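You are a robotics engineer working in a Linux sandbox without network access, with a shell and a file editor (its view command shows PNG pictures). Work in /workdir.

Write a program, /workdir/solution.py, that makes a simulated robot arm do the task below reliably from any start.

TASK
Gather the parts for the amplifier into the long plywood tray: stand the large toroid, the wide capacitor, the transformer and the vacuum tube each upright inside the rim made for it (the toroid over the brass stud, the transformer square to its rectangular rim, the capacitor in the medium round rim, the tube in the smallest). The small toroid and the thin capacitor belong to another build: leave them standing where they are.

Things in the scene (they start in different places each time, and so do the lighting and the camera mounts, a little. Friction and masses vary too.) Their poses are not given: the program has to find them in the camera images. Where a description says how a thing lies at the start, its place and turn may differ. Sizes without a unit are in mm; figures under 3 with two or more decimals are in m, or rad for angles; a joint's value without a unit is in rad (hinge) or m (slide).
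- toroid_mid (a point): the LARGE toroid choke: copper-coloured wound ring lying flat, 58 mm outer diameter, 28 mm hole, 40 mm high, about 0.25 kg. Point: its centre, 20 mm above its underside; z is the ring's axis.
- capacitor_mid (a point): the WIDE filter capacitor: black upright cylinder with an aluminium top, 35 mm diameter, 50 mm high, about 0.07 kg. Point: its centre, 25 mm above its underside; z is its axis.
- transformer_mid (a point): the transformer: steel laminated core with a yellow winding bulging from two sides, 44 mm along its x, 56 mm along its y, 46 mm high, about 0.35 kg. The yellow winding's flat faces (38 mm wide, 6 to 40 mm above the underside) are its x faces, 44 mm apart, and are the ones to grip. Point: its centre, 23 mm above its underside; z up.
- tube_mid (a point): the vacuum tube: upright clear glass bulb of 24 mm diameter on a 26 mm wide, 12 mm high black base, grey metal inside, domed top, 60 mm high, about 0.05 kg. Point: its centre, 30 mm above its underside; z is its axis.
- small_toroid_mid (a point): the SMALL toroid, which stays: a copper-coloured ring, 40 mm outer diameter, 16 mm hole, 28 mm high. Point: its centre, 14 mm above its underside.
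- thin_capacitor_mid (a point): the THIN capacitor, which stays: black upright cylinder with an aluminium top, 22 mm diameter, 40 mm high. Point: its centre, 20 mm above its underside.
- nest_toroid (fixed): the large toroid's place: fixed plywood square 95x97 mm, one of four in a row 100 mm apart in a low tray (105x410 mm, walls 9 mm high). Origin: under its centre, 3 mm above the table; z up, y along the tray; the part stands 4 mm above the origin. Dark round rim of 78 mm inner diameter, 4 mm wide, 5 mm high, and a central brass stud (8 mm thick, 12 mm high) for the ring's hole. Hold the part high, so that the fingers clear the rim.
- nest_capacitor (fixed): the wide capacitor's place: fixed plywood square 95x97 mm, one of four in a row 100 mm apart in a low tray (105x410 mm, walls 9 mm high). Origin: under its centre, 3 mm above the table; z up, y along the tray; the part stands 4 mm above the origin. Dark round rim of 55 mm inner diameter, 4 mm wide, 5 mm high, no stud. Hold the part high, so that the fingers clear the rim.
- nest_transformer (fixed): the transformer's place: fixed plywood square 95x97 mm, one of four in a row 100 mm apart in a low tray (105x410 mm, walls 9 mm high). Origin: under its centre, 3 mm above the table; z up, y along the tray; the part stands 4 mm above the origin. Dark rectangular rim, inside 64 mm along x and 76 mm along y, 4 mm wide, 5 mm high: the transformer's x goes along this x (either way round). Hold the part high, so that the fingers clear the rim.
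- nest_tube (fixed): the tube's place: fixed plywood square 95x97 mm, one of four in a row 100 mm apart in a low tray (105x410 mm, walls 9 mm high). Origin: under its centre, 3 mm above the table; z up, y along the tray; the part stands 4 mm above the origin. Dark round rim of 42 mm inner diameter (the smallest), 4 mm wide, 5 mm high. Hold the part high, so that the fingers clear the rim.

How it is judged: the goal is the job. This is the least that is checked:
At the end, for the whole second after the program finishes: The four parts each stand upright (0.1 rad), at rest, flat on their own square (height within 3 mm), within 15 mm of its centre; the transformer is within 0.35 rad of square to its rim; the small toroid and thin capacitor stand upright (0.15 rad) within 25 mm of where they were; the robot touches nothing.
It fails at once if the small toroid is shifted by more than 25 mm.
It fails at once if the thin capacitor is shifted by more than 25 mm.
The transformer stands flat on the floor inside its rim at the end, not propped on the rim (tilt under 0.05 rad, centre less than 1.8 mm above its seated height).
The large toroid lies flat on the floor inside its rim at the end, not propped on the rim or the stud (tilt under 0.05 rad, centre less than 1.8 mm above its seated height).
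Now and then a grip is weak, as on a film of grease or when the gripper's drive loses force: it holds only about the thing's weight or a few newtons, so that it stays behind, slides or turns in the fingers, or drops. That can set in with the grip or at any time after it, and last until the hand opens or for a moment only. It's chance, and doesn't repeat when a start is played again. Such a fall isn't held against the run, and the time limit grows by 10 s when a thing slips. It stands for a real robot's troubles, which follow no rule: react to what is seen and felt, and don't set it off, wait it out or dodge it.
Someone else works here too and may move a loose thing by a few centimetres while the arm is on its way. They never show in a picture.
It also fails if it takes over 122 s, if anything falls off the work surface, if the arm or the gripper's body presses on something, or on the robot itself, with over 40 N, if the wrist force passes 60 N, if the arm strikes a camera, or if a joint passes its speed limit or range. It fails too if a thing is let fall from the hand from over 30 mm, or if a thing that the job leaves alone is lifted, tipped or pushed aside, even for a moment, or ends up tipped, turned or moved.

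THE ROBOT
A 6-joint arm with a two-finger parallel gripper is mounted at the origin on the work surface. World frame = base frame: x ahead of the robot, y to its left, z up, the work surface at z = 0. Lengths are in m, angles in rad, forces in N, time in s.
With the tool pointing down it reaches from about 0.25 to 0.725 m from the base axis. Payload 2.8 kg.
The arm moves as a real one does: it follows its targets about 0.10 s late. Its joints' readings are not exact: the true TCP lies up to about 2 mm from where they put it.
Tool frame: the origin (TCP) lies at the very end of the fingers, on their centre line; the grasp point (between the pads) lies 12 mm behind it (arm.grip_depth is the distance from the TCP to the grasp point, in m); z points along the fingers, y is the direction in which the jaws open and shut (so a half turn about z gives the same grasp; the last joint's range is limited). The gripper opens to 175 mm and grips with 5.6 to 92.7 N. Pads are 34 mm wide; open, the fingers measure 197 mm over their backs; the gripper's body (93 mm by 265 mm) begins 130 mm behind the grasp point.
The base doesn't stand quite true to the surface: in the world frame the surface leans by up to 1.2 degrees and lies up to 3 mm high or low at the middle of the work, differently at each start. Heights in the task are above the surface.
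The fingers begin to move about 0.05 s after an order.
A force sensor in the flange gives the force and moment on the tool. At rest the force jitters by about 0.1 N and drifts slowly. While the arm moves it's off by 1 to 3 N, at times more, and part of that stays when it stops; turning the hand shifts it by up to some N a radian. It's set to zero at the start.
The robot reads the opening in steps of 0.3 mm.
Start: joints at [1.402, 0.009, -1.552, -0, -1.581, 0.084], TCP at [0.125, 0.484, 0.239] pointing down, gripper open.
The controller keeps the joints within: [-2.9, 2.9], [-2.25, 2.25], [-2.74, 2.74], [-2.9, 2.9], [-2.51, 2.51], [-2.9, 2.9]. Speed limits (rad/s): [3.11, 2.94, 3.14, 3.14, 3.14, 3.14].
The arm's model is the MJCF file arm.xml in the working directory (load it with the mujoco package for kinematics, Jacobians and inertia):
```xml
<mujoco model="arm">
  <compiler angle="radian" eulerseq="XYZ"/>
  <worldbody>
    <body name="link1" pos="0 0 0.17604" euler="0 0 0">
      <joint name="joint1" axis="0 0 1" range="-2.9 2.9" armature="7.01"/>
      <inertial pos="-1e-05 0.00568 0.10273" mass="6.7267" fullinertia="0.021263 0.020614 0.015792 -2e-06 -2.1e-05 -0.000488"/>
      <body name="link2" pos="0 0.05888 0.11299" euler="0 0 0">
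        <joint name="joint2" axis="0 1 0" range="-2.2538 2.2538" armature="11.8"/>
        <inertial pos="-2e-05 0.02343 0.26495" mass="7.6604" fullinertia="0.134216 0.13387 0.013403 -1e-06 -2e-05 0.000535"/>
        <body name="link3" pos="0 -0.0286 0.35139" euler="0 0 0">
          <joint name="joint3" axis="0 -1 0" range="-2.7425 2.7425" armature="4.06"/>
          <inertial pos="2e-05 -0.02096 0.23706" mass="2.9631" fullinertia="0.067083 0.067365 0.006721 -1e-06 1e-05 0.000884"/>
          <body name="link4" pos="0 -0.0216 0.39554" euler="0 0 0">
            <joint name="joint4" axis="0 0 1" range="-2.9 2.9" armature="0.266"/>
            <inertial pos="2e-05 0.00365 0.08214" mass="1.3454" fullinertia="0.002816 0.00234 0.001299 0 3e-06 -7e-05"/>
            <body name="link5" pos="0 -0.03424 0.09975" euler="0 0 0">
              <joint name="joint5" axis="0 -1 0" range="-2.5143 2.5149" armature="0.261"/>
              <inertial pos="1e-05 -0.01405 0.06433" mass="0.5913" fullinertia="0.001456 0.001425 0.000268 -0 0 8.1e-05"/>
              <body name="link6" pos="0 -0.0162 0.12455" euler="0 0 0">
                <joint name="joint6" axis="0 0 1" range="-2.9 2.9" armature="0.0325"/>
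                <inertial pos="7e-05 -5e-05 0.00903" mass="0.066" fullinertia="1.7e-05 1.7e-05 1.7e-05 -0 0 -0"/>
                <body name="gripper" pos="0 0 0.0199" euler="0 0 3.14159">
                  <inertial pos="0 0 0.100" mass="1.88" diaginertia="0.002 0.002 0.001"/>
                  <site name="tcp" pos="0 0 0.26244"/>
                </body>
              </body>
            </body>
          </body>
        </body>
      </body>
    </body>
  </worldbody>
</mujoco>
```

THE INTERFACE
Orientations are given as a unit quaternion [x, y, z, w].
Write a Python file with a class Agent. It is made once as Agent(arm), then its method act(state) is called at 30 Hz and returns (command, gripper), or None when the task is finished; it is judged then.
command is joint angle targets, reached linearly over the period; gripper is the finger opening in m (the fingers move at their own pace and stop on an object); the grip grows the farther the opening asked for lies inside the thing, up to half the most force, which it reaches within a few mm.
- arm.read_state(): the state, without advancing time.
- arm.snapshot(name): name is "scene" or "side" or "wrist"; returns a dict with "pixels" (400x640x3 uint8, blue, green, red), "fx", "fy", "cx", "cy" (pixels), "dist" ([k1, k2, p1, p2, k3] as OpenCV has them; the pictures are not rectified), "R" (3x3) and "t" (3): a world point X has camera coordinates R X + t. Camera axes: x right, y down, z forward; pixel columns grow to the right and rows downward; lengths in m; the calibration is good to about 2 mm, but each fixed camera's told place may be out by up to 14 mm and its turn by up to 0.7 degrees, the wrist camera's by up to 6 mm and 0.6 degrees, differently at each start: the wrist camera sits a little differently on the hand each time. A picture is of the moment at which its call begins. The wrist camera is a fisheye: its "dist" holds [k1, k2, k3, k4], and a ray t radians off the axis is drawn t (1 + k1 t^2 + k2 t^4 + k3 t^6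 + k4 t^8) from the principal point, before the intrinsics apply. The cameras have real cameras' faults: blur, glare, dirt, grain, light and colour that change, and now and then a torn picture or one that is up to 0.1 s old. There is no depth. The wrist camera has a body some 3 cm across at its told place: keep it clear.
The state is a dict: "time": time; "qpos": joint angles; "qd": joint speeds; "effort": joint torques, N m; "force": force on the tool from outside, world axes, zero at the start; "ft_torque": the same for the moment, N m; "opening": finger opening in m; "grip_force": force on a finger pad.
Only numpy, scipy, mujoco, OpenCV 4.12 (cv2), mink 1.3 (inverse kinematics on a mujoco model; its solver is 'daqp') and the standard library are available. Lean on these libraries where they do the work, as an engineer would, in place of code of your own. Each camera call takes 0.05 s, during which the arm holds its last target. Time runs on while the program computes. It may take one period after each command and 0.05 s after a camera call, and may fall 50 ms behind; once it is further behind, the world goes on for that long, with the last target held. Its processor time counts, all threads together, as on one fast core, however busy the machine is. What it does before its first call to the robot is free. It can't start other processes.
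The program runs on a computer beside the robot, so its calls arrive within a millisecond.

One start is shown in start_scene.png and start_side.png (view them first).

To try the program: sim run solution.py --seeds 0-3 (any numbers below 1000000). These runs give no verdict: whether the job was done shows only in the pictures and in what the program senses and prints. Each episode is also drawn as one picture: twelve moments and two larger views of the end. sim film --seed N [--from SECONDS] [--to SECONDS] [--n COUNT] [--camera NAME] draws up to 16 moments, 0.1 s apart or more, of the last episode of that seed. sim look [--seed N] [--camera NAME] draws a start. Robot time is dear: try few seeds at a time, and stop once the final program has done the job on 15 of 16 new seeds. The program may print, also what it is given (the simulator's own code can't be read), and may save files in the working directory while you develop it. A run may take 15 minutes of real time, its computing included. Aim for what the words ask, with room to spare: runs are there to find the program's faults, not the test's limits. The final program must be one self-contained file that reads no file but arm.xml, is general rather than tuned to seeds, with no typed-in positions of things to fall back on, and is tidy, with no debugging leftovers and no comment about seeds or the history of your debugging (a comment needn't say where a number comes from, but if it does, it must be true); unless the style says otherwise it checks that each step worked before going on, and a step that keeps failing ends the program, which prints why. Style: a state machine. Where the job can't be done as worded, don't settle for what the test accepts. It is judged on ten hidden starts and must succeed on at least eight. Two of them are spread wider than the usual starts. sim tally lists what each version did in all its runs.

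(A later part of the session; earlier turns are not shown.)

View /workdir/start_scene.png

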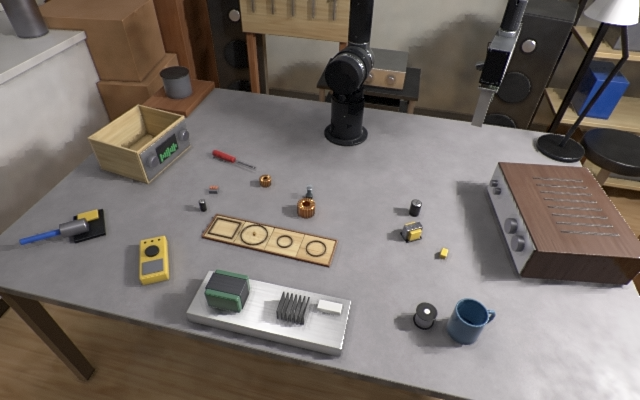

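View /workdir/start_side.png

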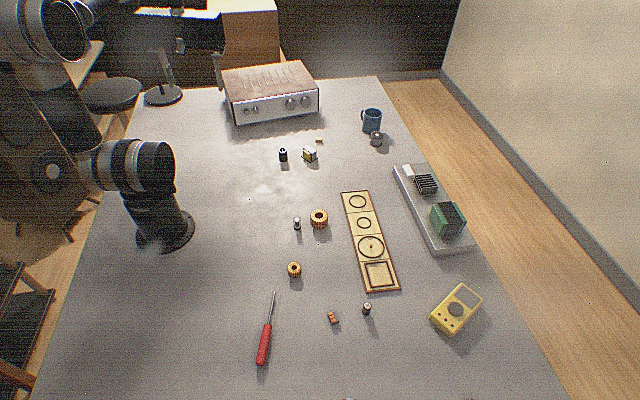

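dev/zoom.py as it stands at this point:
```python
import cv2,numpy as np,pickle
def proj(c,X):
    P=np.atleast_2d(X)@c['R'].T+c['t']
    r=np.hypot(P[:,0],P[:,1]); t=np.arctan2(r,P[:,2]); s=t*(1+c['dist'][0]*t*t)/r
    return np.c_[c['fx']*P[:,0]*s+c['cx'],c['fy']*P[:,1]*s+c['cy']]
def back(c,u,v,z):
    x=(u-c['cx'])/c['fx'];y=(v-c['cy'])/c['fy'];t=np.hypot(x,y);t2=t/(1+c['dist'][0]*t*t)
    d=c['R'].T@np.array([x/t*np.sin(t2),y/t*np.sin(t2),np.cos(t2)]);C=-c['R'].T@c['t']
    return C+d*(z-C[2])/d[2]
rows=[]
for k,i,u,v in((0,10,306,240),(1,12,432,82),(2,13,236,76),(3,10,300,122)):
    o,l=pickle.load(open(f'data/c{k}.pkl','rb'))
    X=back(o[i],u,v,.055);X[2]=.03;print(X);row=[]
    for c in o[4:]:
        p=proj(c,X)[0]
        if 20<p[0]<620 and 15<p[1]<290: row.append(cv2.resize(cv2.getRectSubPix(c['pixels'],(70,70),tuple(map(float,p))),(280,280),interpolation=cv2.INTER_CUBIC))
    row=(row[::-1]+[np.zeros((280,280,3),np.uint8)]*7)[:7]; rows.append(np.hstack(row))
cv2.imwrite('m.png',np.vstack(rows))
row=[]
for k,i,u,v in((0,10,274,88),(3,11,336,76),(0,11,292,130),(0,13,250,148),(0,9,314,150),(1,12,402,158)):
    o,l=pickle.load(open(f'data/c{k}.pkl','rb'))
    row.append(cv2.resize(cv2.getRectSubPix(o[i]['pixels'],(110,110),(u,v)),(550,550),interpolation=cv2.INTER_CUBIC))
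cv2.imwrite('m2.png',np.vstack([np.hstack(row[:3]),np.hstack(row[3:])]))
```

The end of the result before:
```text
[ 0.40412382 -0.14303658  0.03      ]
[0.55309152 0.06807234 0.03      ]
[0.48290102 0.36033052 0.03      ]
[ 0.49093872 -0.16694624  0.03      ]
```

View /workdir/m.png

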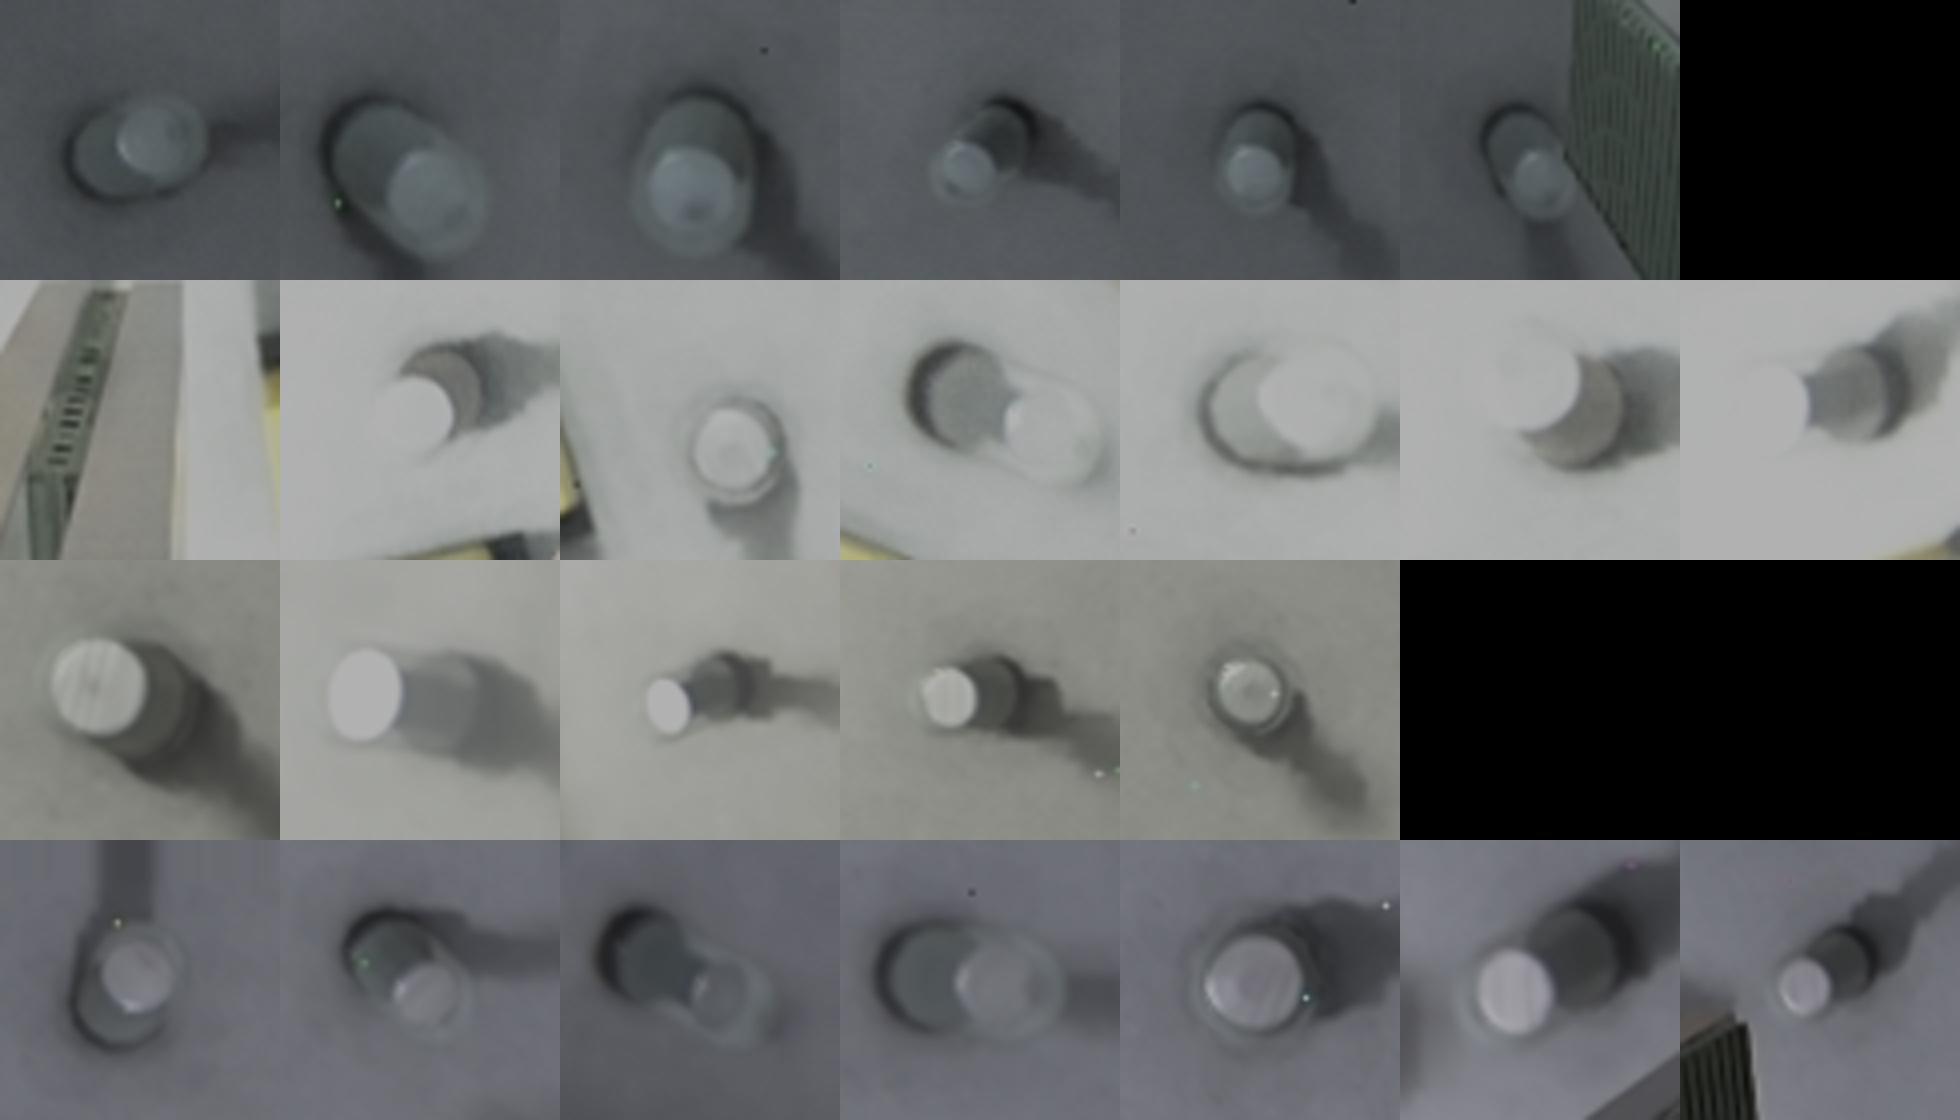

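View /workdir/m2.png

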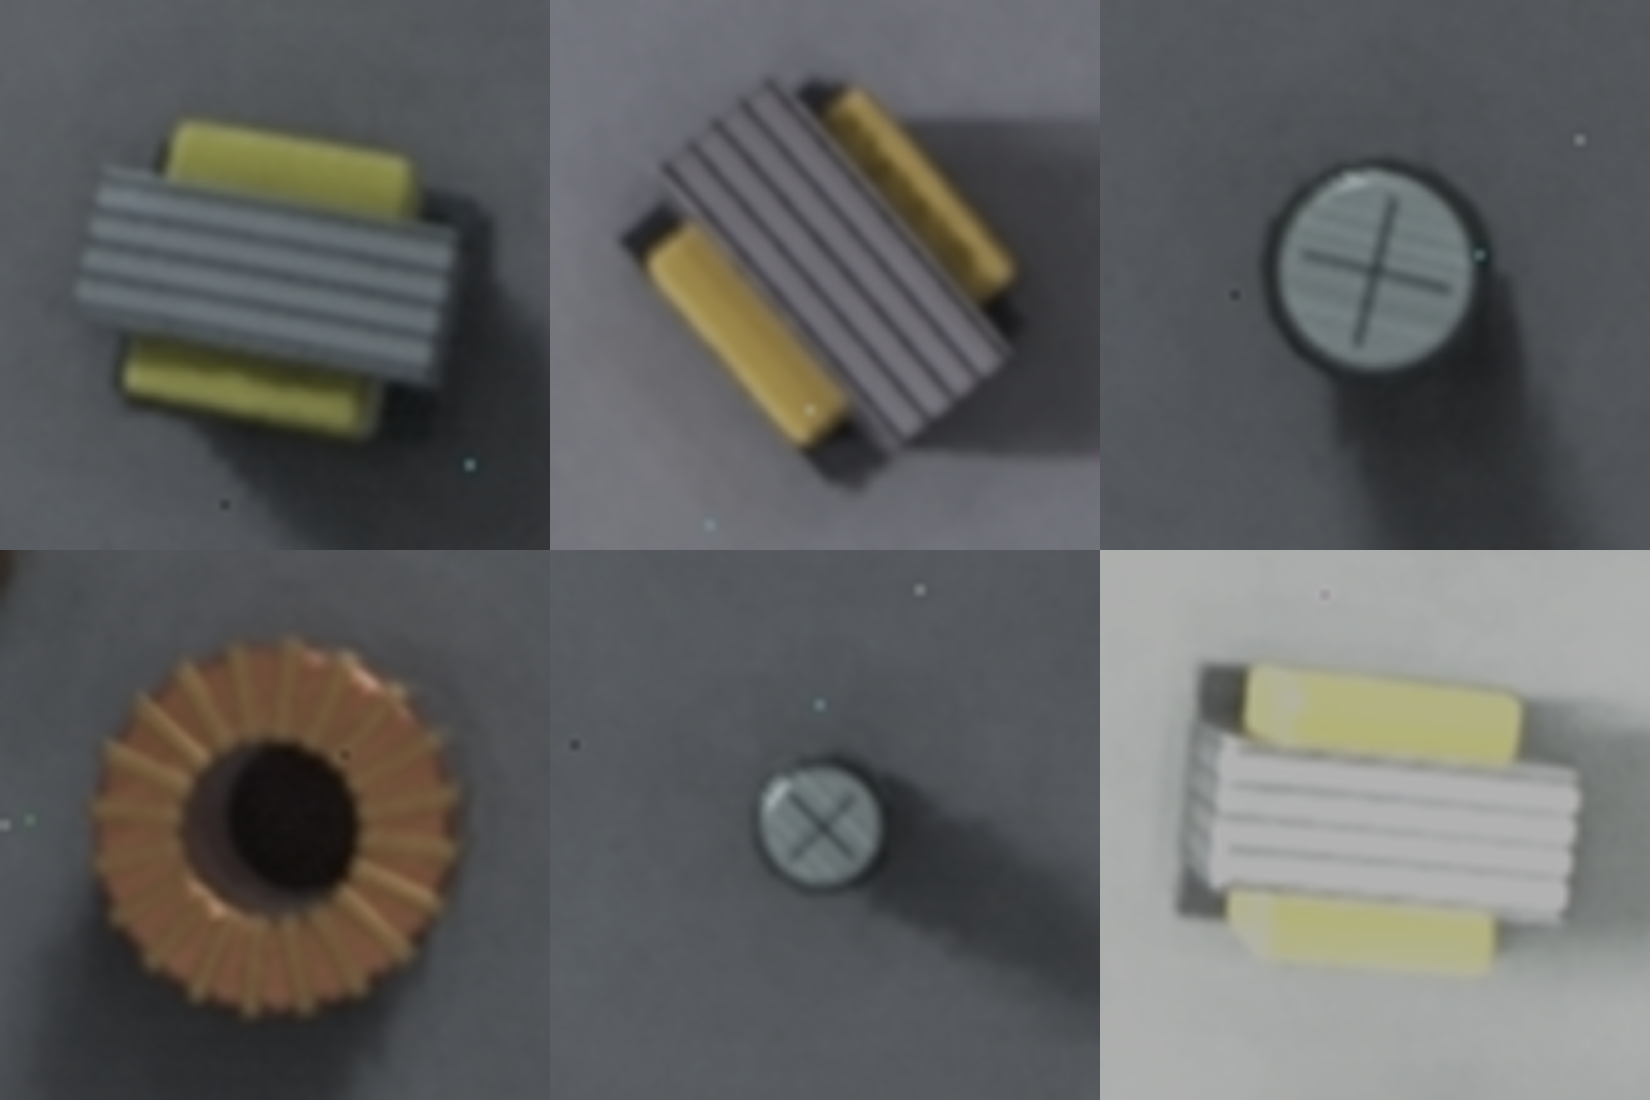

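```bash
cd /workdir; cat > dev/p1_vision.py <<'E'
"""Stand four amplifier parts in their rims in the plywood tray.

The wrist camera surveys the bench. The tray's rims, seen from several sides, give the
tray's pose and the camera's true place on the hand. Parts are found by matching the
outlines of simple solid models to the pictures. A state machine then fetches the parts
one by one and checks each step by sight and by feel.
"""
import itertools
from dataclasses import dataclass, field

import cv2
import mink
import mujoco
import numpy as np
from scipy import ndimage, optimize, sparse
from scipy.sparse.csgraph import dijkstra
from scipy.spatial.transform import Rotation, Slerp

cv2.setNumThreads(1)

MM = 1e-3
DT = 1 / 30
UP = np.array([0.0, 0.0, 1.0])

PAD_HALF_WIDTH = 17 * MM
FINGER_THICKNESS = 11 * MM
FULL_OPENING = 175 * MM

NEST_PITCH = 100 * MM
NEST_FLOOR = 7 * MM
RIM_MID_HEIGHT = 9.5 * MM
TRAY_HALF = np.array([52.5, 205]) * MM


def turn(yaw):
    c, s = np.cos(yaw), np.sin(yaw)
    return np.array([[c, -s, 0], [s, c, 0], [0, 0, 1.0]])


def heading(v):
    return np.arctan2(v[1], v[0])


def wrap(angle, period=2 * np.pi):
    return (angle + period / 2) % period - period / 2


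def lattice(*axes):
    """All combinations of the axes' values, as an array of shape (n1, n2, ..., axes)."""
    return np.stack(np.meshgrid(*axes, indexing="ij"), -1)


def span(reach, step):
    n = round(reach / step)
    return np.arange(-n, n + 1) * step


# ---------------------------------------------------------------- models of the parts

# What an outline looks like from outside to inside: (brighter, warmer, any change).
BRIGHT, DARK, WARM, ANY = (1, 0, 0), (-1, 0, 0), (0, 1, 0), (0, 0, 1)


class Prism:
    """A convex prism (sizes in mm) with sample points along its edges.

    One without height is a mark that shows only from the side it faces.
    """

    def __init__(self, outline, z0, z1, cue, weight=1.0, opaque=True, faces=1):
        corners = np.c_[outline, np.zeros(len(outline))] * MM
        sides = np.roll(corners, -1, 0) - corners
        normals = np.cross(sides, UP) / np.linalg.norm(sides, axis=1)[:, None]
        low, high = UP * z0 * MM, UP * z1 * MM
        edges = []
        for i, (corner, side, normal) in enumerate(zip(corners, sides, normals)):
            if z0 == z1:
                edges.append((corner + high, side, faces * UP, 0 * UP))
            else:
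                edges += [(corner + high, side, UP, normal), (corner + low, side, -UP, normal),
                          (corner + low, high - low, normals[i - 1], normal)]
        samples = []
        for start, along, face_a, face_b in edges:
            n = max(1, round(np.linalg.norm(along) / (4 * MM)))
            samples += [(start + along * (k + 0.5) / n, along / n, face_a, face_b) for k in range(n)]
        self.points, self.steps, self.face_a, self.face_b = map(np.array, zip(*samples))
        self.centre = corners.mean(0) + (low + high) / 2
        self.normals = np.vstack([normals, UP, -UP])
        self.offsets = np.r_[(normals * corners).sum(1), high[2], -low[2]] - 0.3 * MM
        self.cue = weight * np.array(cue, float)
        self.opaque = opaque and z0 != z1

    def outline(self, eye):
        """Which sample points lie on the outline as seen from the eye."""
        sight = eye - self.points
        return ((self.face_a * sight).sum(1) > 0) != ((self.face_b * sight).sum(1) > 0)

    def hides(self, points, eye):
        rate = (eye - points) @ self.normals.T + 1e-12
        reach = (self.offsets - points @ self.normals.T) / rate
        enter = np.where(rate < 0, reach, 0).max(1)
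        return np.maximum(enter, 0) < np.where(rate > 0, reach, 1).min(1)


def circle(radius):
    angles = np.linspace(0, 2 * np.pi, 32 if radius > 16 else 20, endpoint=False)
    return radius * np.c_[np.cos(angles), np.sin(angles)]


def rectangle(x0, x1, half_y):
    return np.array([[x0, -half_y], [x1, -half_y], [x1, half_y], [x0, half_y]], float)


@dataclass
class Model:
    """A part's shape. Its frame lies at the middle of its underside."""
    name: str
    width: float            # between the faces that are gripped
    radius: float           # of the circle around its footprint
    height: float
    prisms: list
    discs: list             # (radius, height, cue) of the level circles that give it away
    rim: tuple = ()         # middle line of its rim: (radius,) or (half x, half y)
    round: bool = True

    def edges(self, eye):
        """Visible outline samples: points, steps along the edge, inner points, cues."""
        found = []
        for prism in self.prisms:
            index = np.flatnonzero(prism.outline(eye))
            for other in self.prisms:
                if other is not prism and other.opaque:
                    index = index[~other.hides(prism.points[index], eye)]
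            ones = np.ones((len(index), 1))
            found.append((prism.points[index], prism.steps[index], ones * prism.centre, ones * prism.cue))
        return map(np.vstack, zip(*found))


def toroid(name, outer, hole, height, rim=()):
    prisms = [Prism(circle(outer), 2, height - 2, WARM),
              Prism(circle(hole), height, height, DARK, 2.0),
              Prism(circle(hole), 0, 0, DARK, 2.0, faces=-1)]
    discs = [(outer, height - 2, WARM), (hole, height, DARK)]
    return Model(name, 2 * outer * MM, outer * MM, height * MM, prisms, discs, rim)


def capacitor(name, radius, height, rim=()):
    lid = radius - 1.7
    prisms = [Prism(circle(radius), 0, height - 0.5, DARK),
              Prism(circle(lid), height, height, BRIGHT, 2.0)]
    return Model(name, 2 * radius * MM, radius * MM, height * MM, prisms, [(lid, height, BRIGHT)], rim)


TOROID = toroid("large toroid", 29, 14, 40, rim=(41,))
CAPACITOR = capacitor("wide capacitor", 17.5, 50, rim=(29.5,))
TRANSFORMER = Model("transformer", 44 * MM, 35 * MM, 46 * MM,
                    [Prism(rectangle(12, 22, 19), 6, 39, WARM, 2.0),
                     Prism(rectangle(-22, -12, 19), 6, 39, WARM, 2.0),
                     Prism(rectangle(-12, 12, 28), 0, 46, ANY, 0.7)],
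                    [], rim=(34, 40), round=False)
TUBE = Model("vacuum tube", 24 * MM, 13 * MM, 60 * MM,
             [Prism(circle(13), 0, 12, DARK),
              Prism(circle(11.5), 13, 46, ANY, 0.2),
              Prism(circle(9), 47, 47, BRIGHT, 1.5)],
             [(9, 47, BRIGHT)], rim=(23,))
WANTED = [TOROID, CAPACITOR, TRANSFORMER, TUBE]
BYSTANDERS = [toroid("small toroid", 20, 8, 28), capacitor("thin capacitor", 11, 40)]


# ---------------------------------------------------------------- pictures

def edge_field(channel, floor):
    """The channel's gradient, scaled by the contrast around it."""
    smooth = cv2.GaussianBlur(channel, (0, 0), 0.9)
    gx, gy = (cv2.Sobel(smooth, cv2.CV_32F, *d, scale=1 / 8) for d in ((1, 0), (0, 1)))
    power = gx * gx + gy * gy
    scale = np.sqrt(0.6 * power + 0.6 * cv2.GaussianBlur(power, (0, 0), 2.5) + floor ** 2)
    return [gx / scale, gy / scale]


def sample(image, pixels):
    pixels = pixels.astype(np.float32)
    return cv2.remap(image, pixels, None, cv2.INTER_LINEAR)


class View:
    """One wrist picture with its camera pose and the feature images made from it."""

    def __init__(self, shot, tool_pos, tool_rot, opening, mount):
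        self.told_rot = np.array(shot["R"])
        self.told_eye = -self.told_rot.T @ np.array(shot["t"])
        self.focal = np.array([shot["fx"], shot["fy"]])
        self.principal = np.array([shot["cx"], shot["cy"]])
        self.dist = np.array(shot["dist"], float)
        self.remount(mount)
        self.clear = self.clear_of_hand(shot["pixels"].shape[:2], tool_pos, tool_rot, opening)
        pixels = cv2.medianBlur(np.ascontiguousarray(shot["pixels"]), 3).astype(np.float32)
        blue, green, red = cv2.split(cv2.log(pixels + 12))
        self.light = (blue + 2 * green + red) / 4
        bench = self.clear[::8, ::8] > 0
        self.warmth = (red + green) / 2 - blue
        self.warmth -= np.median(self.warmth[::8, ::8][bench])
        self.redness = red - green
        self.redness -= np.median(self.redness[::8, ::8][bench])
        self.edges = cv2.merge([g * self.clear for g in
                                edge_field(self.light, 0.015) + edge_field(self.warmth, 0.02)])

    def remount(self, mount):
        """Correct the told pose by a turn and a shift in the camera's own frame."""
        self.rot = Rotation.from_rotvec(mount[:3]).as_matrix() @ self.told_rot
        self.eye = self.told_eye + self.told_rot.T @ mount[3:]

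    def project(self, points):
        local = (points - self.eye) @ self.rot.T
        off_axis = np.hypot(local[..., 0], local[..., 1]) + 1e-12
        angle = np.arctan2(off_axis, local[..., 2])
        drawn = angle * np.polyval([*self.dist[::-1], 1], angle * angle)
        return local[..., :2] * (drawn / off_axis)[..., None] * self.focal + self.principal

    def clear_of_hand(self, shape, tool_pos, tool_rot, opening):
        """1 where the picture shows the bench, 0 where the hand may cover it."""
        clear = np.ones(shape, np.uint8)
        inner, outer = opening / 2 - 4 * MM, opening / 2 + FINGER_THICKNESS + 5 * MM
        finger = lattice([-0.022, 0.021], [inner, outer], [-0.13, 0.003]).reshape(-1, 3)
        knuckle = lattice([-0.03, 0.023], [inner, inner + 0.07], [-0.16, -0.125]).reshape(-1, 3)
        for box, side in itertools.product((finger, knuckle), (1, -1)):
            corners = self.project(tool_pos + (box * [1, side, 1]) @ tool_rot.T)
            cv2.fillConvexPoly(clear, cv2.convexHull(corners.astype(np.int32)), 0)
        clear[round(0.765 * shape[0]):] = 0
        clear[:2] = clear[:, :2] = clear[:, -2:] = 0
        return clear.astype(np.float32)

    def shows(self, point):
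        return sample(self.clear, self.project(point)[None, None])[0, 0] > 0.5


def match(model, views, pos, rot, shifts):
    """How well the model's outlines fit the views (at most 1), for each shift of its pose."""
    total, seen, whole = 0.0, 0.0, 1e-9
    for view in views:
        points, steps, inner, cues = model.edges(rot.T @ (view.eye - pos))
        points, steps, inner = points @ rot.T + pos, steps @ rot.T, inner @ rot.T + pos
        here, ahead, inside, *moved = view.project(
            np.stack([points, points + steps, inner, *(points + MM * axis for axis in np.eye(3))]))
        normals = (ahead - here)[:, ::-1] * [1, -1]
        normals *= np.sign((normals * (inside - here)).sum(1))[:, None]
        weights = np.linalg.norm(normals, axis=1) * np.abs(cues).sum(1)
        pixels = here + (shifts / MM @ (np.stack(moved) - here).reshape(3, -1)).reshape(len(shifts), -1, 2)
        edges = sample(view.edges, pixels)
        signed = np.c_[normals * cues[:, :1], normals * cues[:, 1:2]].astype(np.float32)
        total = total + edges.reshape(len(shifts), -1) @ signed.ravel()
        loose = cues[:, 2] > 0
        if loose.any():
            total = total + np.abs((edges[:, loose, :2] * normals[loose]).sum(2)) @ cues[loose, 2]
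        seen = seen + sample(view.clear, pixels) @ weights
        whole = max(whole, weights.sum())
    return total / np.maximum(seen, 0.7 * whole)


@dataclass
class Sighting:
    model: Model
    pos: np.ndarray
    rot: np.ndarray
    score: float

    @property
    def centre(self):
        return self.pos + self.rot[:, 2] * self.model.height / 2


def best_fit(model, views, pos, rots, reach, step, rise=0.0):
    """The best match over the given turns and a grid of shifts."""
    shifts = lattice(span(reach, step), span(reach, step), span(rise, 2 * step)).reshape(-1, 3)
    fits = []
    for rot in rots:
        scores = match(model, views, pos, rot, shifts)
        fits.append(Sighting(model, pos + shifts[scores.argmax()], rot, float(scores.max())))
    return max(fits, key=lambda fit: fit.score)


def fit_upright(model, views, pos, reach, rot=None, swing=np.pi / 2):
    """Find the part standing within reach of pos, and within swing of the turn rot."""
    rot = np.eye(3) if rot is None else rot
    for step, yaw_step in ((2 * MM, 0.15), (0.5 * MM, 0.03)):
        yaws = [0] if model.round else span(swing, yaw_step)
        fit = best_fit(model, views, pos, [turn(yaw) @ rot for yaw in yaws], reach, step)
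        pos, rot, reach, swing = fit.pos, fit.rot, 2.5 * MM, 0.12
    return fit


# ---------------------------------------------------------------- the bench

class Bench:
    """What is known of the surface, the tray, the parts and the camera's mounting."""

    CELL = 2 * MM
    XS = np.arange(0.22, 0.78, CELL)
    YS = np.arange(-0.56, 0.56, CELL)

    def __init__(self):
        self.mount = np.zeros(6)
        self.plane = np.zeros(3)        # height at the middle of the map, slope in x and in y
        self.tray = None                # x, y, yaw
        self.slots = {}                 # part's name: place along the tray
        self.parts = {}                 # part's name: latest sighting
        self.clutter = np.zeros((0, 2))
        self.cells = lattice(self.XS, self.YS)

    def at(self, xy, height=0.0):
        """The points that lie the given height above the surface."""
        xy = np.asarray(xy)[..., :2]
        z = self.plane[0] + (xy - [self.XS.mean(), 0]) @ self.plane[1:] + height
        return np.concatenate([xy, np.asarray(z)[..., None]], -1)

    def from_tray(self, local):
        return self.tray[:2] + np.asarray(local) @ turn(self.tray[2])[:2, :2].T

    def off_tray(self, xy):
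        """Distance from the tray's outline, 0 inside it."""
        local = (np.asarray(xy)[..., :2] - self.tray[:2]) @ turn(self.tray[2])[:2, :2]
        return np.linalg.norm(np.maximum(np.abs(local) - TRAY_HALF, 0), axis=-1)

    def nest(self, model, height=NEST_FLOOR):
        return self.at(self.from_tray([0, self.slots[model.name]]), height)

    def mosaic(self, views, height, picture):
        """The mean over the views of picture(view), laid on a level above the surface."""
        points = self.at(self.cells, height)
        total = count = 0.0
        for view in views:
            pixels = view.project(points)
            clear = sample(view.clear, pixels)
            total, count = total + clear * sample(picture(view), pixels), count + clear
        return (total / np.maximum(count, 1)).astype(np.float32)

    def find_tray(self, views):
        """Place the tray by its colour, then tell its nests apart by their rims."""
        wood = self.mosaic(views, NEST_FLOOR, lambda view: np.clip(view.warmth / 0.12, 0, 1))[::2, ::2]
        offsets = lattice(*[span(0.24, 2 * self.CELL)] * 2)
        best = -np.inf
        for yaw in span(np.pi / 2, 0.035):
            outside = (np.abs(offsets @ turn(yaw)[:2, :2]) - TRAY_HALF).max(-1)
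            inside, border = outside < 0, (outside >= 0) & (outside < 0.02)
            kernel = (inside / inside.sum() - border / border.sum()).astype(np.float32)
            _, score, _, (j, i) = cv2.minMaxLoc(cv2.filter2D(wood, -1, kernel, borderType=cv2.BORDER_CONSTANT))
            if score > best:
                best, self.tray = score, np.array([*self.cells[2 * i, 2 * j], yaw])
        places = (np.arange(4) - 1.5) * NEST_PITCH
        fit = np.array([[np.mean([s for s, _, _ in self.rim_sightings(views, model, place, 0.016)] or [0])
                         for place in places] for model in WANTED])
        rows, columns = optimize.linear_sum_assignment(-fit)
        self.slots = {WANTED[r].name: places[c] for r, c in zip(rows, columns)}
        return fit[rows, columns].min() > 0.3

    def rim_sightings(self, views, model, place, reach):
        """(score, view, pixel of the centre) for each view that shows the whole rim."""
        half = max(model.rim) * MM + 6 * MM
        offsets = np.abs(lattice(*[span(half, MM)] * 2)) / MM
        gap = (np.linalg.norm(offsets, axis=-1) - model.rim[0] if model.round
               else (offsets - model.rim).max(-1))
        template = ((gap / 3) ** 2 - 1) * np.exp(-(gap / 3) ** 2 / 2)
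        local = lattice(*[span(half + reach, MM)] * 2) + [0, place]
        points = self.at(self.from_tray(local), RIM_MID_HEIGHT)
        margin = round(reach / MM)
        for view in views:
            pixels = view.project(points)
            if sample(view.clear, pixels)[margin:-margin, margin:-margin].mean() < 0.9:
                continue
            patch = sample(view.light, pixels)
            patch -= cv2.GaussianBlur(patch, (0, 0), 4)
            scores = cv2.matchTemplate(patch, template.astype(np.float32), cv2.TM_CCOEFF_NORMED)
            shift = ndimage.center_of_mass(np.maximum(scores - 0.85 * abs(scores.max()), 0) + 1e-12)
            centre = self.from_tray((np.array(shift) - margin) * MM + [0, place])
            yield scores.max(), view, view.project(self.at(centre, RIM_MID_HEIGHT))

    def calibrate(self, views):
        """Fit the camera's mounting, the tray and the surface to the rims; the misfit in pixels."""
        spread = np.r_[[0.005] * 3, [3 * MM] * 3, 2 * MM, 0.012, 0.012]

        def misfit(x, seen):
            self.mount, self.plane, self.tray = x[:6].copy(), x[6:9].copy(), x[9:].copy()
            for view in views:
                view.remount(self.mount)
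            errors = [view.project(self.nest(model, RIM_MID_HEIGHT)) - pixel for model, view, pixel in seen]
            return np.r_[np.ravel(errors), 0.7 * x[:9] / spread]

        for reach in (0.016, 0.006):
            seen = [(model, view, pixel) for model in WANTED for score, view, pixel
                    in self.rim_sightings(views, model, self.slots[model.name], reach) if score > 0.3]
            if len(seen) < 8:
                return np.inf
            x = optimize.least_squares(misfit, np.r_[self.mount, self.plane, self.tray], args=(seen,),
                                       loss="soft_l1", x_scale=0.01, ftol=1e-4).x
            errors = misfit(x, seen)[:-9]
        return np.median(np.abs(errors))

    def likely_places(self, model, views, count):
        """Where the part's telltale circles, or its colour, show best over all views."""
        if not model.round:
            yellow = self.mosaic(views, 0.035, lambda view: np.clip((view.warmth - view.redness) / 0.25, 0, 1))
            distance = np.linalg.norm(lattice(*[span(0.04, self.CELL)] * 2), axis=-1)
            kernel = np.select([distance < 0.011, distance < 0.026, distance < 0.03], [-1.5, 1, 0], -0.3)
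            score = cv2.filter2D(yellow, -1, kernel.astype(np.float32))
        else:
            score = 0.0
            for radius, height, cue in model.discs:
                field_x, field_y = self.level_edges(views, height * MM, 2 * int(cue == WARM))
                offsets = lattice(*[span(radius * MM + 2 * self.CELL, self.CELL)] * 2) / MM
                distance = np.linalg.norm(offsets, axis=-1) + 1e-6
                ring = np.exp(-(distance - radius) ** 2 / 2)
                inward = (-sum(cue) * offsets * (ring / ring.sum() / distance)[..., None]).astype(np.float32)
                score = score + cv2.filter2D(field_x, -1, inward[..., 0]) + cv2.filter2D(field_y, -1, inward[..., 1])
        peaks = np.argwhere((score == cv2.dilate(score, np.ones((15, 15)))) & (score > 0))
        peaks = peaks[np.argsort(-score[tuple(peaks.T)])[:count]]
        return self.cells[tuple(peaks.T)]

    def level_edges(self, views, height, channel):
        """The views' mean edge field on a level above the surface, in world axes."""
        points = self.at(self.cells, height)
        total = count = 0.0
        for view in views:
            pixels = view.project(points)
            total = total + sample(view.edges, pixels)[..., channel:channel + 2] @ view.rot[:2, :2].astype(np.float32)
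            count = count + sample(view.clear, pixels)
        return cv2.split(total / np.maximum(count, 1.5)[..., None])

    def nearest_views(self, views, point, count):
        showing = [view for view in views if view.shows(point)]
        return sorted(showing, key=lambda view: np.linalg.norm(view.eye - point))[:count]

    def candidates(self, model, views):
        for xy in self.likely_places(model, views, 5):
            near = self.nearest_views(views, self.at(xy, model.height / 2), 4 if model.round else 2)
            if near:
                yield fit_upright(model, near, self.at(xy), (4 if model.round else 10) * MM)
E
cat > dev/t1.py <<'E'
import sys,pickle,time
exec(open('dev/p1_vision.py').read())
np.set_printoptions(precision=4,suppress=True,linewidth=150)
m=mujoco.MjModel.from_xml_path('arm.xml');d=mujoco.MjData(m)
def mk(c,mount=np.zeros(6)):
    d.qpos[:]=c['state']['qpos'];mujoco.mj_kinematics(m,d)
    return View(c,d.site_xpos[0].copy(),d.site_xmat[0].reshape(3,3).copy(),c['state']['opening'],mount)
def draw(im,v,s,col=(0,255,0),k=1):
    P,_,_,_=s.model.edges(s.rot.T@(v.eye-s.pos))
    for u in v.project(P@s.rot.T+s.pos): cv2.circle(im,tuple(int(x) for x in np.round((u+.5)*k-.5)),k//3,col,-1)
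if __name__=='__main__':
  ims=[]
  for k in range(4):
    o,l=pickle.load(open(f'data/c{k}.pkl','rb')); t=time.process_time()
    V=[mk(c) for c in o[4:]]; t1=time.process_time()
    b=Bench(); ok=b.find_tray(V[:5]); t2=time.process_time(); print(k,ok,b.tray,b.slots)
    e=b.calibrate(V[:5]+V[10:]); t3=time.process_time(); print(e,b.mount,b.plane,b.tray)
    for v in V: v.remount(b.mount)
    for mo in WANTED+BYSTANDERS:
        c=sorted(b.candidates(mo,V[:5]),key=lambda s:-s.score); b.parts[mo.name]=c[0]
        z=best_fit(mo,b.nearest_views(V[:5],c[0].centre,5),c[0].pos,[c[0].rot],.003,.0005,.008)
        print('  ',mo.name,[(s.pos[:2].round(3).tolist(),round(s.score,2)) for s in c[:4]],'dz',round(1000*(z.pos-c[0].pos)[2]),round(z.score,2))
    print(t1-t,t2-t1,t3-t2,time.process_time()-t3)
    row=[]
    for i in (1,6,11):
        im=o[4+i]['pixels'].copy(); im[V[i].clear==0]//=2
        for s in b.parts.values(): draw(im,V[i],s)
        row.append(im)
    ims.append(np.hstack(row))
  cv2.imwrite('m.png',np.vstack(ims))
E
OMP_NUM_THREADS=1 python dev/t1.py
```

View /workdir/m.png

```text
0 True [ 0.656 -0.064  0.105] {'large toroid': np.float64(-0.15000000000000002), 'wide capacitor': np.float64(0.05), 'transformer': np.float64(-0.05), 'vacuum tube': np.float64(0.15000000000000002)}
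0.20687664231971326 [ 0.0016  0.0004 -0.      0.0052 -0.0041 -0.003 ] [-0.0009 -0.0048  0.0011] [ 0.6597 -0.0704  0.0887]
   large toroid [([0.446, 0.323], 0.99), ([0.277, -0.376], 0.41), ([0.421, 0.401], 0.32), ([0.459, 0.414], 0.3)] dz 2 0.99
   wide capacitor [([0.484, -0.006], 0.71), ([0.607, 0.074], 0.18), ([0.541, -0.154], 0.15), ([0.732, -0.146], 0.15)] dz 2 0.73
   transformer [([0.525, -0.16], 0.87), ([0.447, 0.323], 0.57), ([0.492, -0.144], 0.52), ([0.555, -0.177], 0.46)] dz 2 0.87
   vacuum tube [([0.437, -0.331], 0.76), ([0.401, -0.145], 0.72), ([0.45, 0.301], 0.37), ([0.428, 0.324], 0.33)] dz -5 0.81
   small toroid [([0.45, 0.411], 0.98), ([0.496, -0.15], 0.36), ([0.419, 0.299], 0.32), ([0.458, 0.296], 0.3)] dz 2 0.99
   thin capacitor [([0.436, -0.332], 0.6), ([0.4, -0.143], 0.38), ([0.297, -0.371], 0.38), ([0.425, 0.324], 0.22)] dz 5 0.66
0.189098765 0.43666260700000004 0.18877665499999985 0.8868292520000003
1 True [ 0.66  -0.012 -0.105] {'large toroid': np.float64(0.05), 'wide capacitor': np.float64(0.15000000000000002), 'transformer': np.float64(-0.05), 'vacuum tube': np.float64(-0.15000000000000002)}
0.124599757133808 [-0.0007 -0.0052 -0.001  -0.0012 -0.0045 -0.0002] [0.0002 0.0019 0.0073] [ 0.6657 -0.012  -0.0988]
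   large toroid [([0.491, 0.47], 0.67), ([0.478, 0.18], 0.33), ([0.584, 0.367], 0.27), ([0.508, 0.428], 0.27)] dz 2 0.68
   wide capacitor [([0.577, 0.406], 0.57), ([0.768, -0.391], 0.38), ([0.492, 0.483], 0.17), ([0.457, 0.535], 0.12)] dz 1 0.57
   transformer [([0.495, 0.068], 0.81), ([0.492, 0.461], 0.46), ([0.468, 0.207], 0.38), ([0.784, -0.41], 0.34)] dz 1 0.81
   vacuum tube [([0.563, 0.065], 0.68), ([0.582, -0.358], 0.65), ([0.485, 0.488], 0.48), ([0.504, 0.047], 0.34)] dz -4 0.71
   small toroid [([0.471, 0.213], 0.96), ([0.426, -0.357], 0.31), ([0.467, 0.188], 0.31), ([0.487, 0.189], 0.3)] dz 2 0.97
   thin capacitor [([0.583, -0.358], 0.74), ([0.562, 0.066], 0.41), ([0.485, 0.49], 0.29), ([0.504, 0.046], 0.26)] dz 0 0.74
0.17767173700000027 0.43140527100000003 0.20042813400000004 0.8554998679999999
2 True [ 0.516 -0.072 -0.07 ] {'large toroid': np.float64(-0.05), 'wide capacitor': np.float64(0.05), 'transformer': np.float64(0.15000000000000002), 'vacuum tube': np.float64(-0.15000000000000002)}
0.1693954785750833 [-0.0002  0.0045  0.0081  0.0005 -0.0039 -0.0043] [-0.0011 -0.0003  0.0103] [ 0.5208 -0.0712 -0.0829]
   large toroid [([0.556, 0.267], 0.87), ([0.546, -0.464], 0.35), ([0.61, 0.344], 0.3), ([0.412, -0.161], 0.3)] dz 2 0.89
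   wide capacitor [([0.408, -0.138], 0.76), ([0.755, -0.441], 0.36), ([0.742, -0.377], 0.3), ([0.503, -0.12], 0.24)] dz 2 0.76
   transformer [([0.546, -0.463], 0.9), ([0.767, -0.442], 0.7), ([0.558, 0.266], 0.58), ([0.765, -0.401], 0.43)] dz -1 0.9
   vacuum tube [([0.485, 0.37], 0.72), ([0.463, -0.393], 0.69), ([0.549, 0.246], 0.39), ([0.538, -0.482], 0.32)] dz -3 0.75
   small toroid [([0.619, 0.379], 0.84), ([0.521, -0.452], 0.38), ([0.412, -0.222], 0.37), ([0.431, 0.049], 0.33)] dz 3 0.86
   thin capacitor [([0.462, -0.395], 0.64), ([0.485, 0.371], 0.5), ([0.562, 0.246], 0.26), ([0.492, -0.019], 0.22)] dz 1 0.64
0.0754834980000001 0.39855515700000055 0.12189307299999985 0.768476722
3 True [ 0.672 -0.096  0.   ] {'large toroid': np.float64(0.05), 'wide capacitor': np.float64(-0.15000000000000002), 'transformer': np.float64(0.15000000000000002), 'vacuum tube': np.float64(-0.05)}
0.16706244280456417 [ 0.0004 -0.0031  0.0018  0.0004 -0.0018 -0.0001] [0.0001 0.0005 0.0038] [ 0.6752 -0.0976  0.0146]
   large toroid [([0.52, 0.252], 0.99), ([0.544, -0.065], 0.32), ([0.405, -0.214], 0.27), ([0.512, 0.214], 0.27)] dz -1 1.0
   wide capacitor [([0.557, 0.385], 0.65), ([0.757, -0.416], 0.3), ([0.516, 0.541], 0.22), ([0.687, -0.294], 0.21)] dz -1 0.65
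   transformer [([0.525, -0.036], 0.89), ([0.521, 0.253], 0.62), ([0.781, -0.439], 0.44), ([0.503, -0.009], 0.41)] dz 2 0.89
   vacuum tube [([0.493, -0.168], 0.8), ([0.401, 0.222], 0.59), ([0.758, -0.431], 0.48), ([0.512, -0.053], 0.41)] dz -4 0.83
   small toroid [([0.411, -0.219], 1.0), ([0.447, -0.365], 0.39), ([0.513, 0.254], 0.33), ([0.539, -0.061], 0.31)] dz -3 1.01
   thin capacitor [([0.399, 0.22], 0.68), ([0.493, -0.167], 0.44), ([0.755, -0.433], 0.36), ([0.511, -0.053], 0.32)] dz -3 0.7
0.06933859300000034 0.3927518019999994 0.15639300100000053 0.7624568259999993
```

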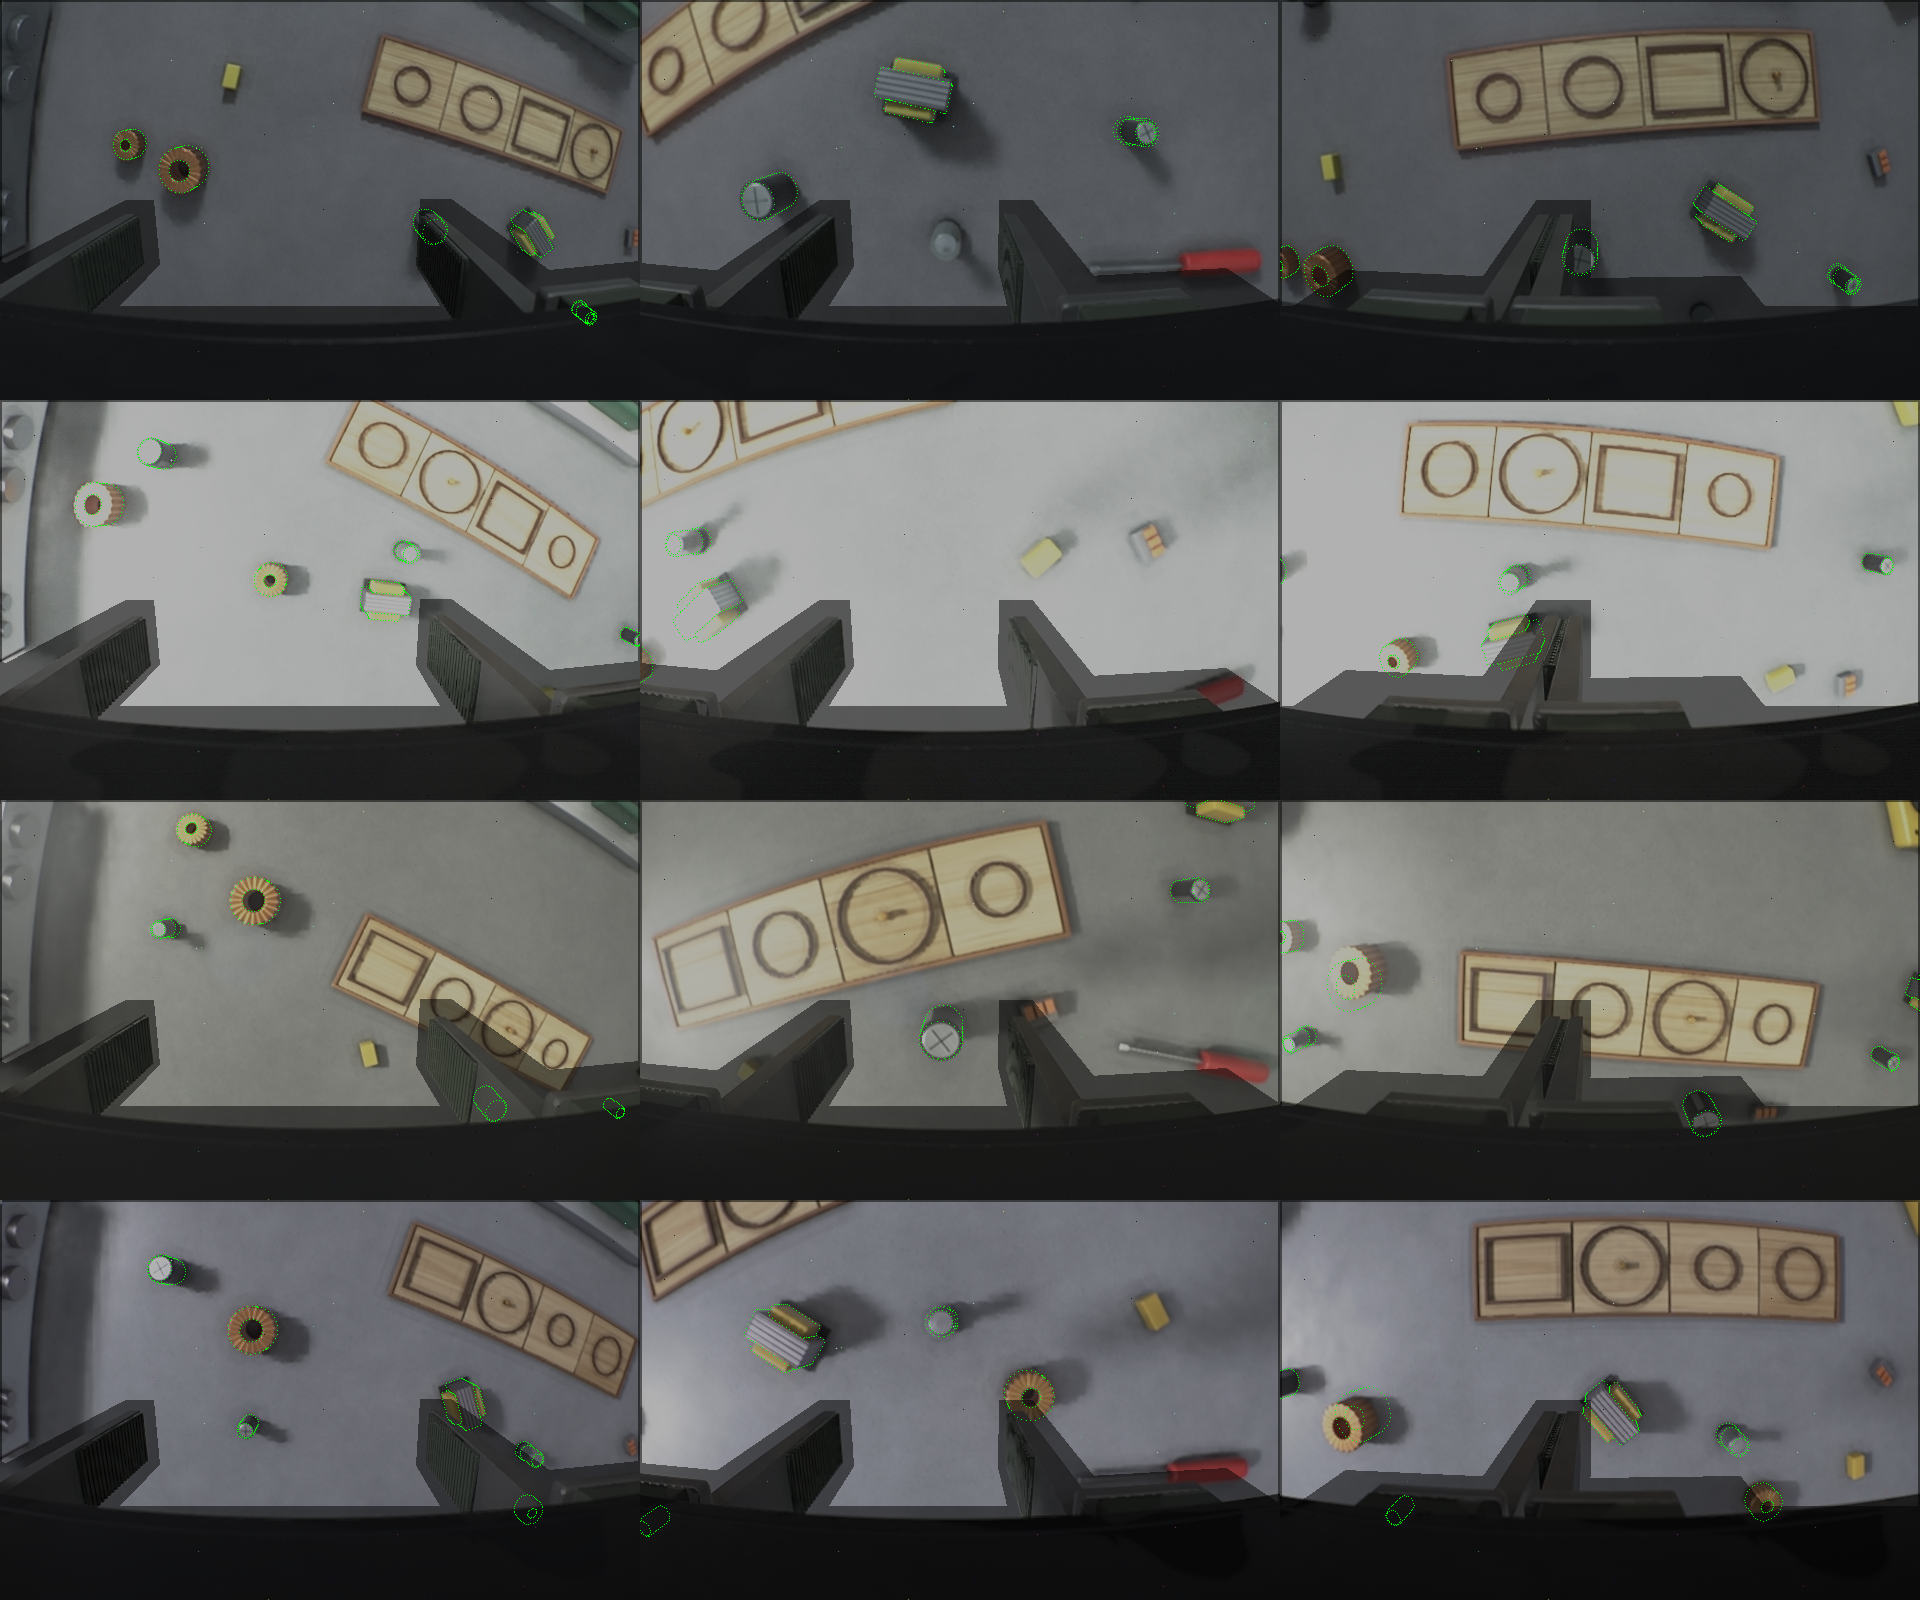

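```bash
cd /workdir; cat > dev/t2.py <<'E'
__name__='x'
exec(open('dev/t1.py').read())
D=[]
for k in range(4):
    o,l=pickle.load(open(f'data/c{k}.pkl','rb'));V=[mk(c) for c in o[4:]]
    b=Bench(); b.find_tray(V[:5]); b.calibrate(V[:5]+V[10:])
    for v in V: v.remount(b.mount)
    for mo in BYSTANDERS+WANTED:
        c=sorted(b.candidates(mo,V[:5]),key=lambda s:-s.score)
        b.parts[mo.name]=[s for s in c if all(np.linalg.norm(s.pos-p.pos)>.02 for p in b.parts.values())][0]
    D.append((b,V,o))
def ev(name,prisms):
    r=[]
    for b,V,o in D:
        s=b.parts[name]; mo=Model('',0,0,0,prisms,[])
        r.append(best_fit(mo,b.nearest_views(V,s.centre,8),s.pos,[s.rot],.002,.0005).score)
    return np.mean(r)
def tab(name,f,A,B):
    print(name,B)
    for a in A: print(a,np.array([ev(name,f(a,b)) for b in B]).round(2))
tab('vacuum tube',lambda r,z:[Prism(circle(r),z,z,BRIGHT)],[7,7.5,8,8.5,9,9.5,10],[38,40,42,44,46,48])
tab('vacuum tube',lambda r,z:[Prism(circle(r),z,12,DARK),Prism(circle(11.5),13,46,ANY,0)],[12,12.5,13,13.5,14],[-2,0,2,4])
tab('vacuum tube',lambda r,z:[Prism(circle(r),z,z+1,BRIGHT)],[11,11.5,12,12.5,13],[44,47,50,53])
tab('wide capacitor',lambda r,z:[Prism(circle(r),z,z,BRIGHT)],[13.5,14,14.5,15,15.5,16],[48,50,52])
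tab('wide capacitor',lambda r,z:[Prism(circle(r),0,z,DARK)],[17,17.5,18,18.5,19],[46,48,50])
tab('thin capacitor',lambda r,z:[Prism(circle(r),z,z,BRIGHT)],[8,8.5,9,9.5,10],[38,40,42])
tab('thin capacitor',lambda r,z:[Prism(circle(r),0,z,DARK)],[10.5,11,11.5,12,12.5],[36,38,40])
tab('small toroid',lambda r,z:[Prism(circle(r),z,z,DARK)],[7,7.5,8,8.5,9],[24,26,28,30])
tab('transformer',lambda r,z:[Prism(rectangle(r,22,19),6,z,WARM),Prism(rectangle(-22,-r,19),6,z,WARM),Prism(rectangle(-r,r,28),0,46,ANY,0)],[10,11,12,13],[37,39,41])
# amp height from two views
b,V,o=D[2]
def ray(v,u):
    x=(np.array(u)-v.principal)/v.focal;t=np.linalg.norm(x);t2=t/(1+v.dist[0]*t*t)
    return v.eye,v.rot.T@np.r_[x/t*np.sin(t2),np.cos(t2)]
c=o[0]
def rayf(c,u):
    x=cv2.undistortPoints(np.array([[u]],float),np.array([[c['fx'],0,c['cx']],[0,c['fy'],c['cy']],[0,0,1]]),c['dist'])[0,0]
    d=c['R'].T@np.r_[x,1];return -c['R'].T@c['t'],d/np.linalg.norm(d)
def tri(*rs):
    A=sum(np.eye(3)-np.outer(d,d) for _,d in rs);return np.linalg.solve(A,sum((np.eye(3)-np.outer(d,d))@e for e,d in rs))
print('amp corner',tri(ray(V[0],(57,175)),rayf(c,(497,147))))
E
OMP_NUM_THREADS=1 python dev/t2.py
```

```text
vacuum tube [38, 40, 42, 44, 46, 48]
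7 [0.51 0.53 0.53 0.51 0.49 0.47]
7.5 [0.57 0.59 0.59 0.56 0.53 0.52]
8 [0.62 0.66 0.66 0.64 0.6  0.59]
8.5 [0.66 0.71 0.73 0.7  0.68 0.66]
9 [0.67 0.73 0.75 0.74 0.73 0.7 ]
9.5 [0.64 0.7  0.73 0.73 0.73 0.7 ]
10 [0.58 0.64 0.68 0.7  0.69 0.67]
vacuum tube [-2, 0, 2, 4]
12 [0.61 0.59 0.56 0.51]
12.5 [0.64 0.64 0.62 0.59]
13 [0.66 0.67 0.67 0.65]
13.5 [0.67 0.68 0.69 0.68]
14 [0.66 0.67 0.68 0.69]
vacuum tube [44, 47, 50, 53]
11 [0.54 0.58 0.58 0.53]
11.5 [0.46 0.52 0.53 0.49]
12 [0.4  0.45 0.46 0.44]
12.5 [0.34 0.38 0.39 0.37]
13 [0.28 0.31 0.32 0.29]
wide capacitor [48, 50, 52]
13.5 [0.71 0.74 0.75]
14 [0.82 0.85 0.85]
14.5 [0.88 0.91 0.91]
15 [0.89 0.92 0.91]
15.5 [0.84 0.86 0.83]
16 [0.69 0.71 0.65]
wide capacitor [46, 48, 50]
17 [0.32 0.38 0.44]
17.5 [0.4  0.46 0.54]
18 [0.46 0.53 0.59]
18.5 [0.51 0.56 0.59]
19 [0.52 0.56 0.57]
thin capacitor [38, 40, 42]
8 [0.78 0.79 0.78]
8.5 [0.87 0.88 0.86]
9 [0.9  0.92 0.88]
9.5 [0.88 0.88 0.83]
10 [0.77 0.77 0.72]
thin capacitor [36, 38, 40]
10.5 [0.35 0.36 0.41]
11 [0.4  0.45 0.51]
11.5 [0.47 0.52 0.56]
12 [0.51 0.55 0.59]
12.5 [0.53 0.57 0.59]
small toroid [24, 26, 28, 30]
7 [0.88 0.95 1.   1.  ]
7.5 [0.87 0.94 0.98 0.98]
8 [0.83 0.89 0.92 0.92]
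8.5 [0.77 0.82 0.83 0.82]
9 [0.67 0.71 0.71 0.7 ]
transformer [37, 39, 41]
10 [0.86 0.86 0.86]
11 [0.88 0.89 0.89]
12 [0.88 0.9  0.9 ]
13 [0.86 0.88 0.89]
amp corner [0.2324 0.563  0.1391]
```

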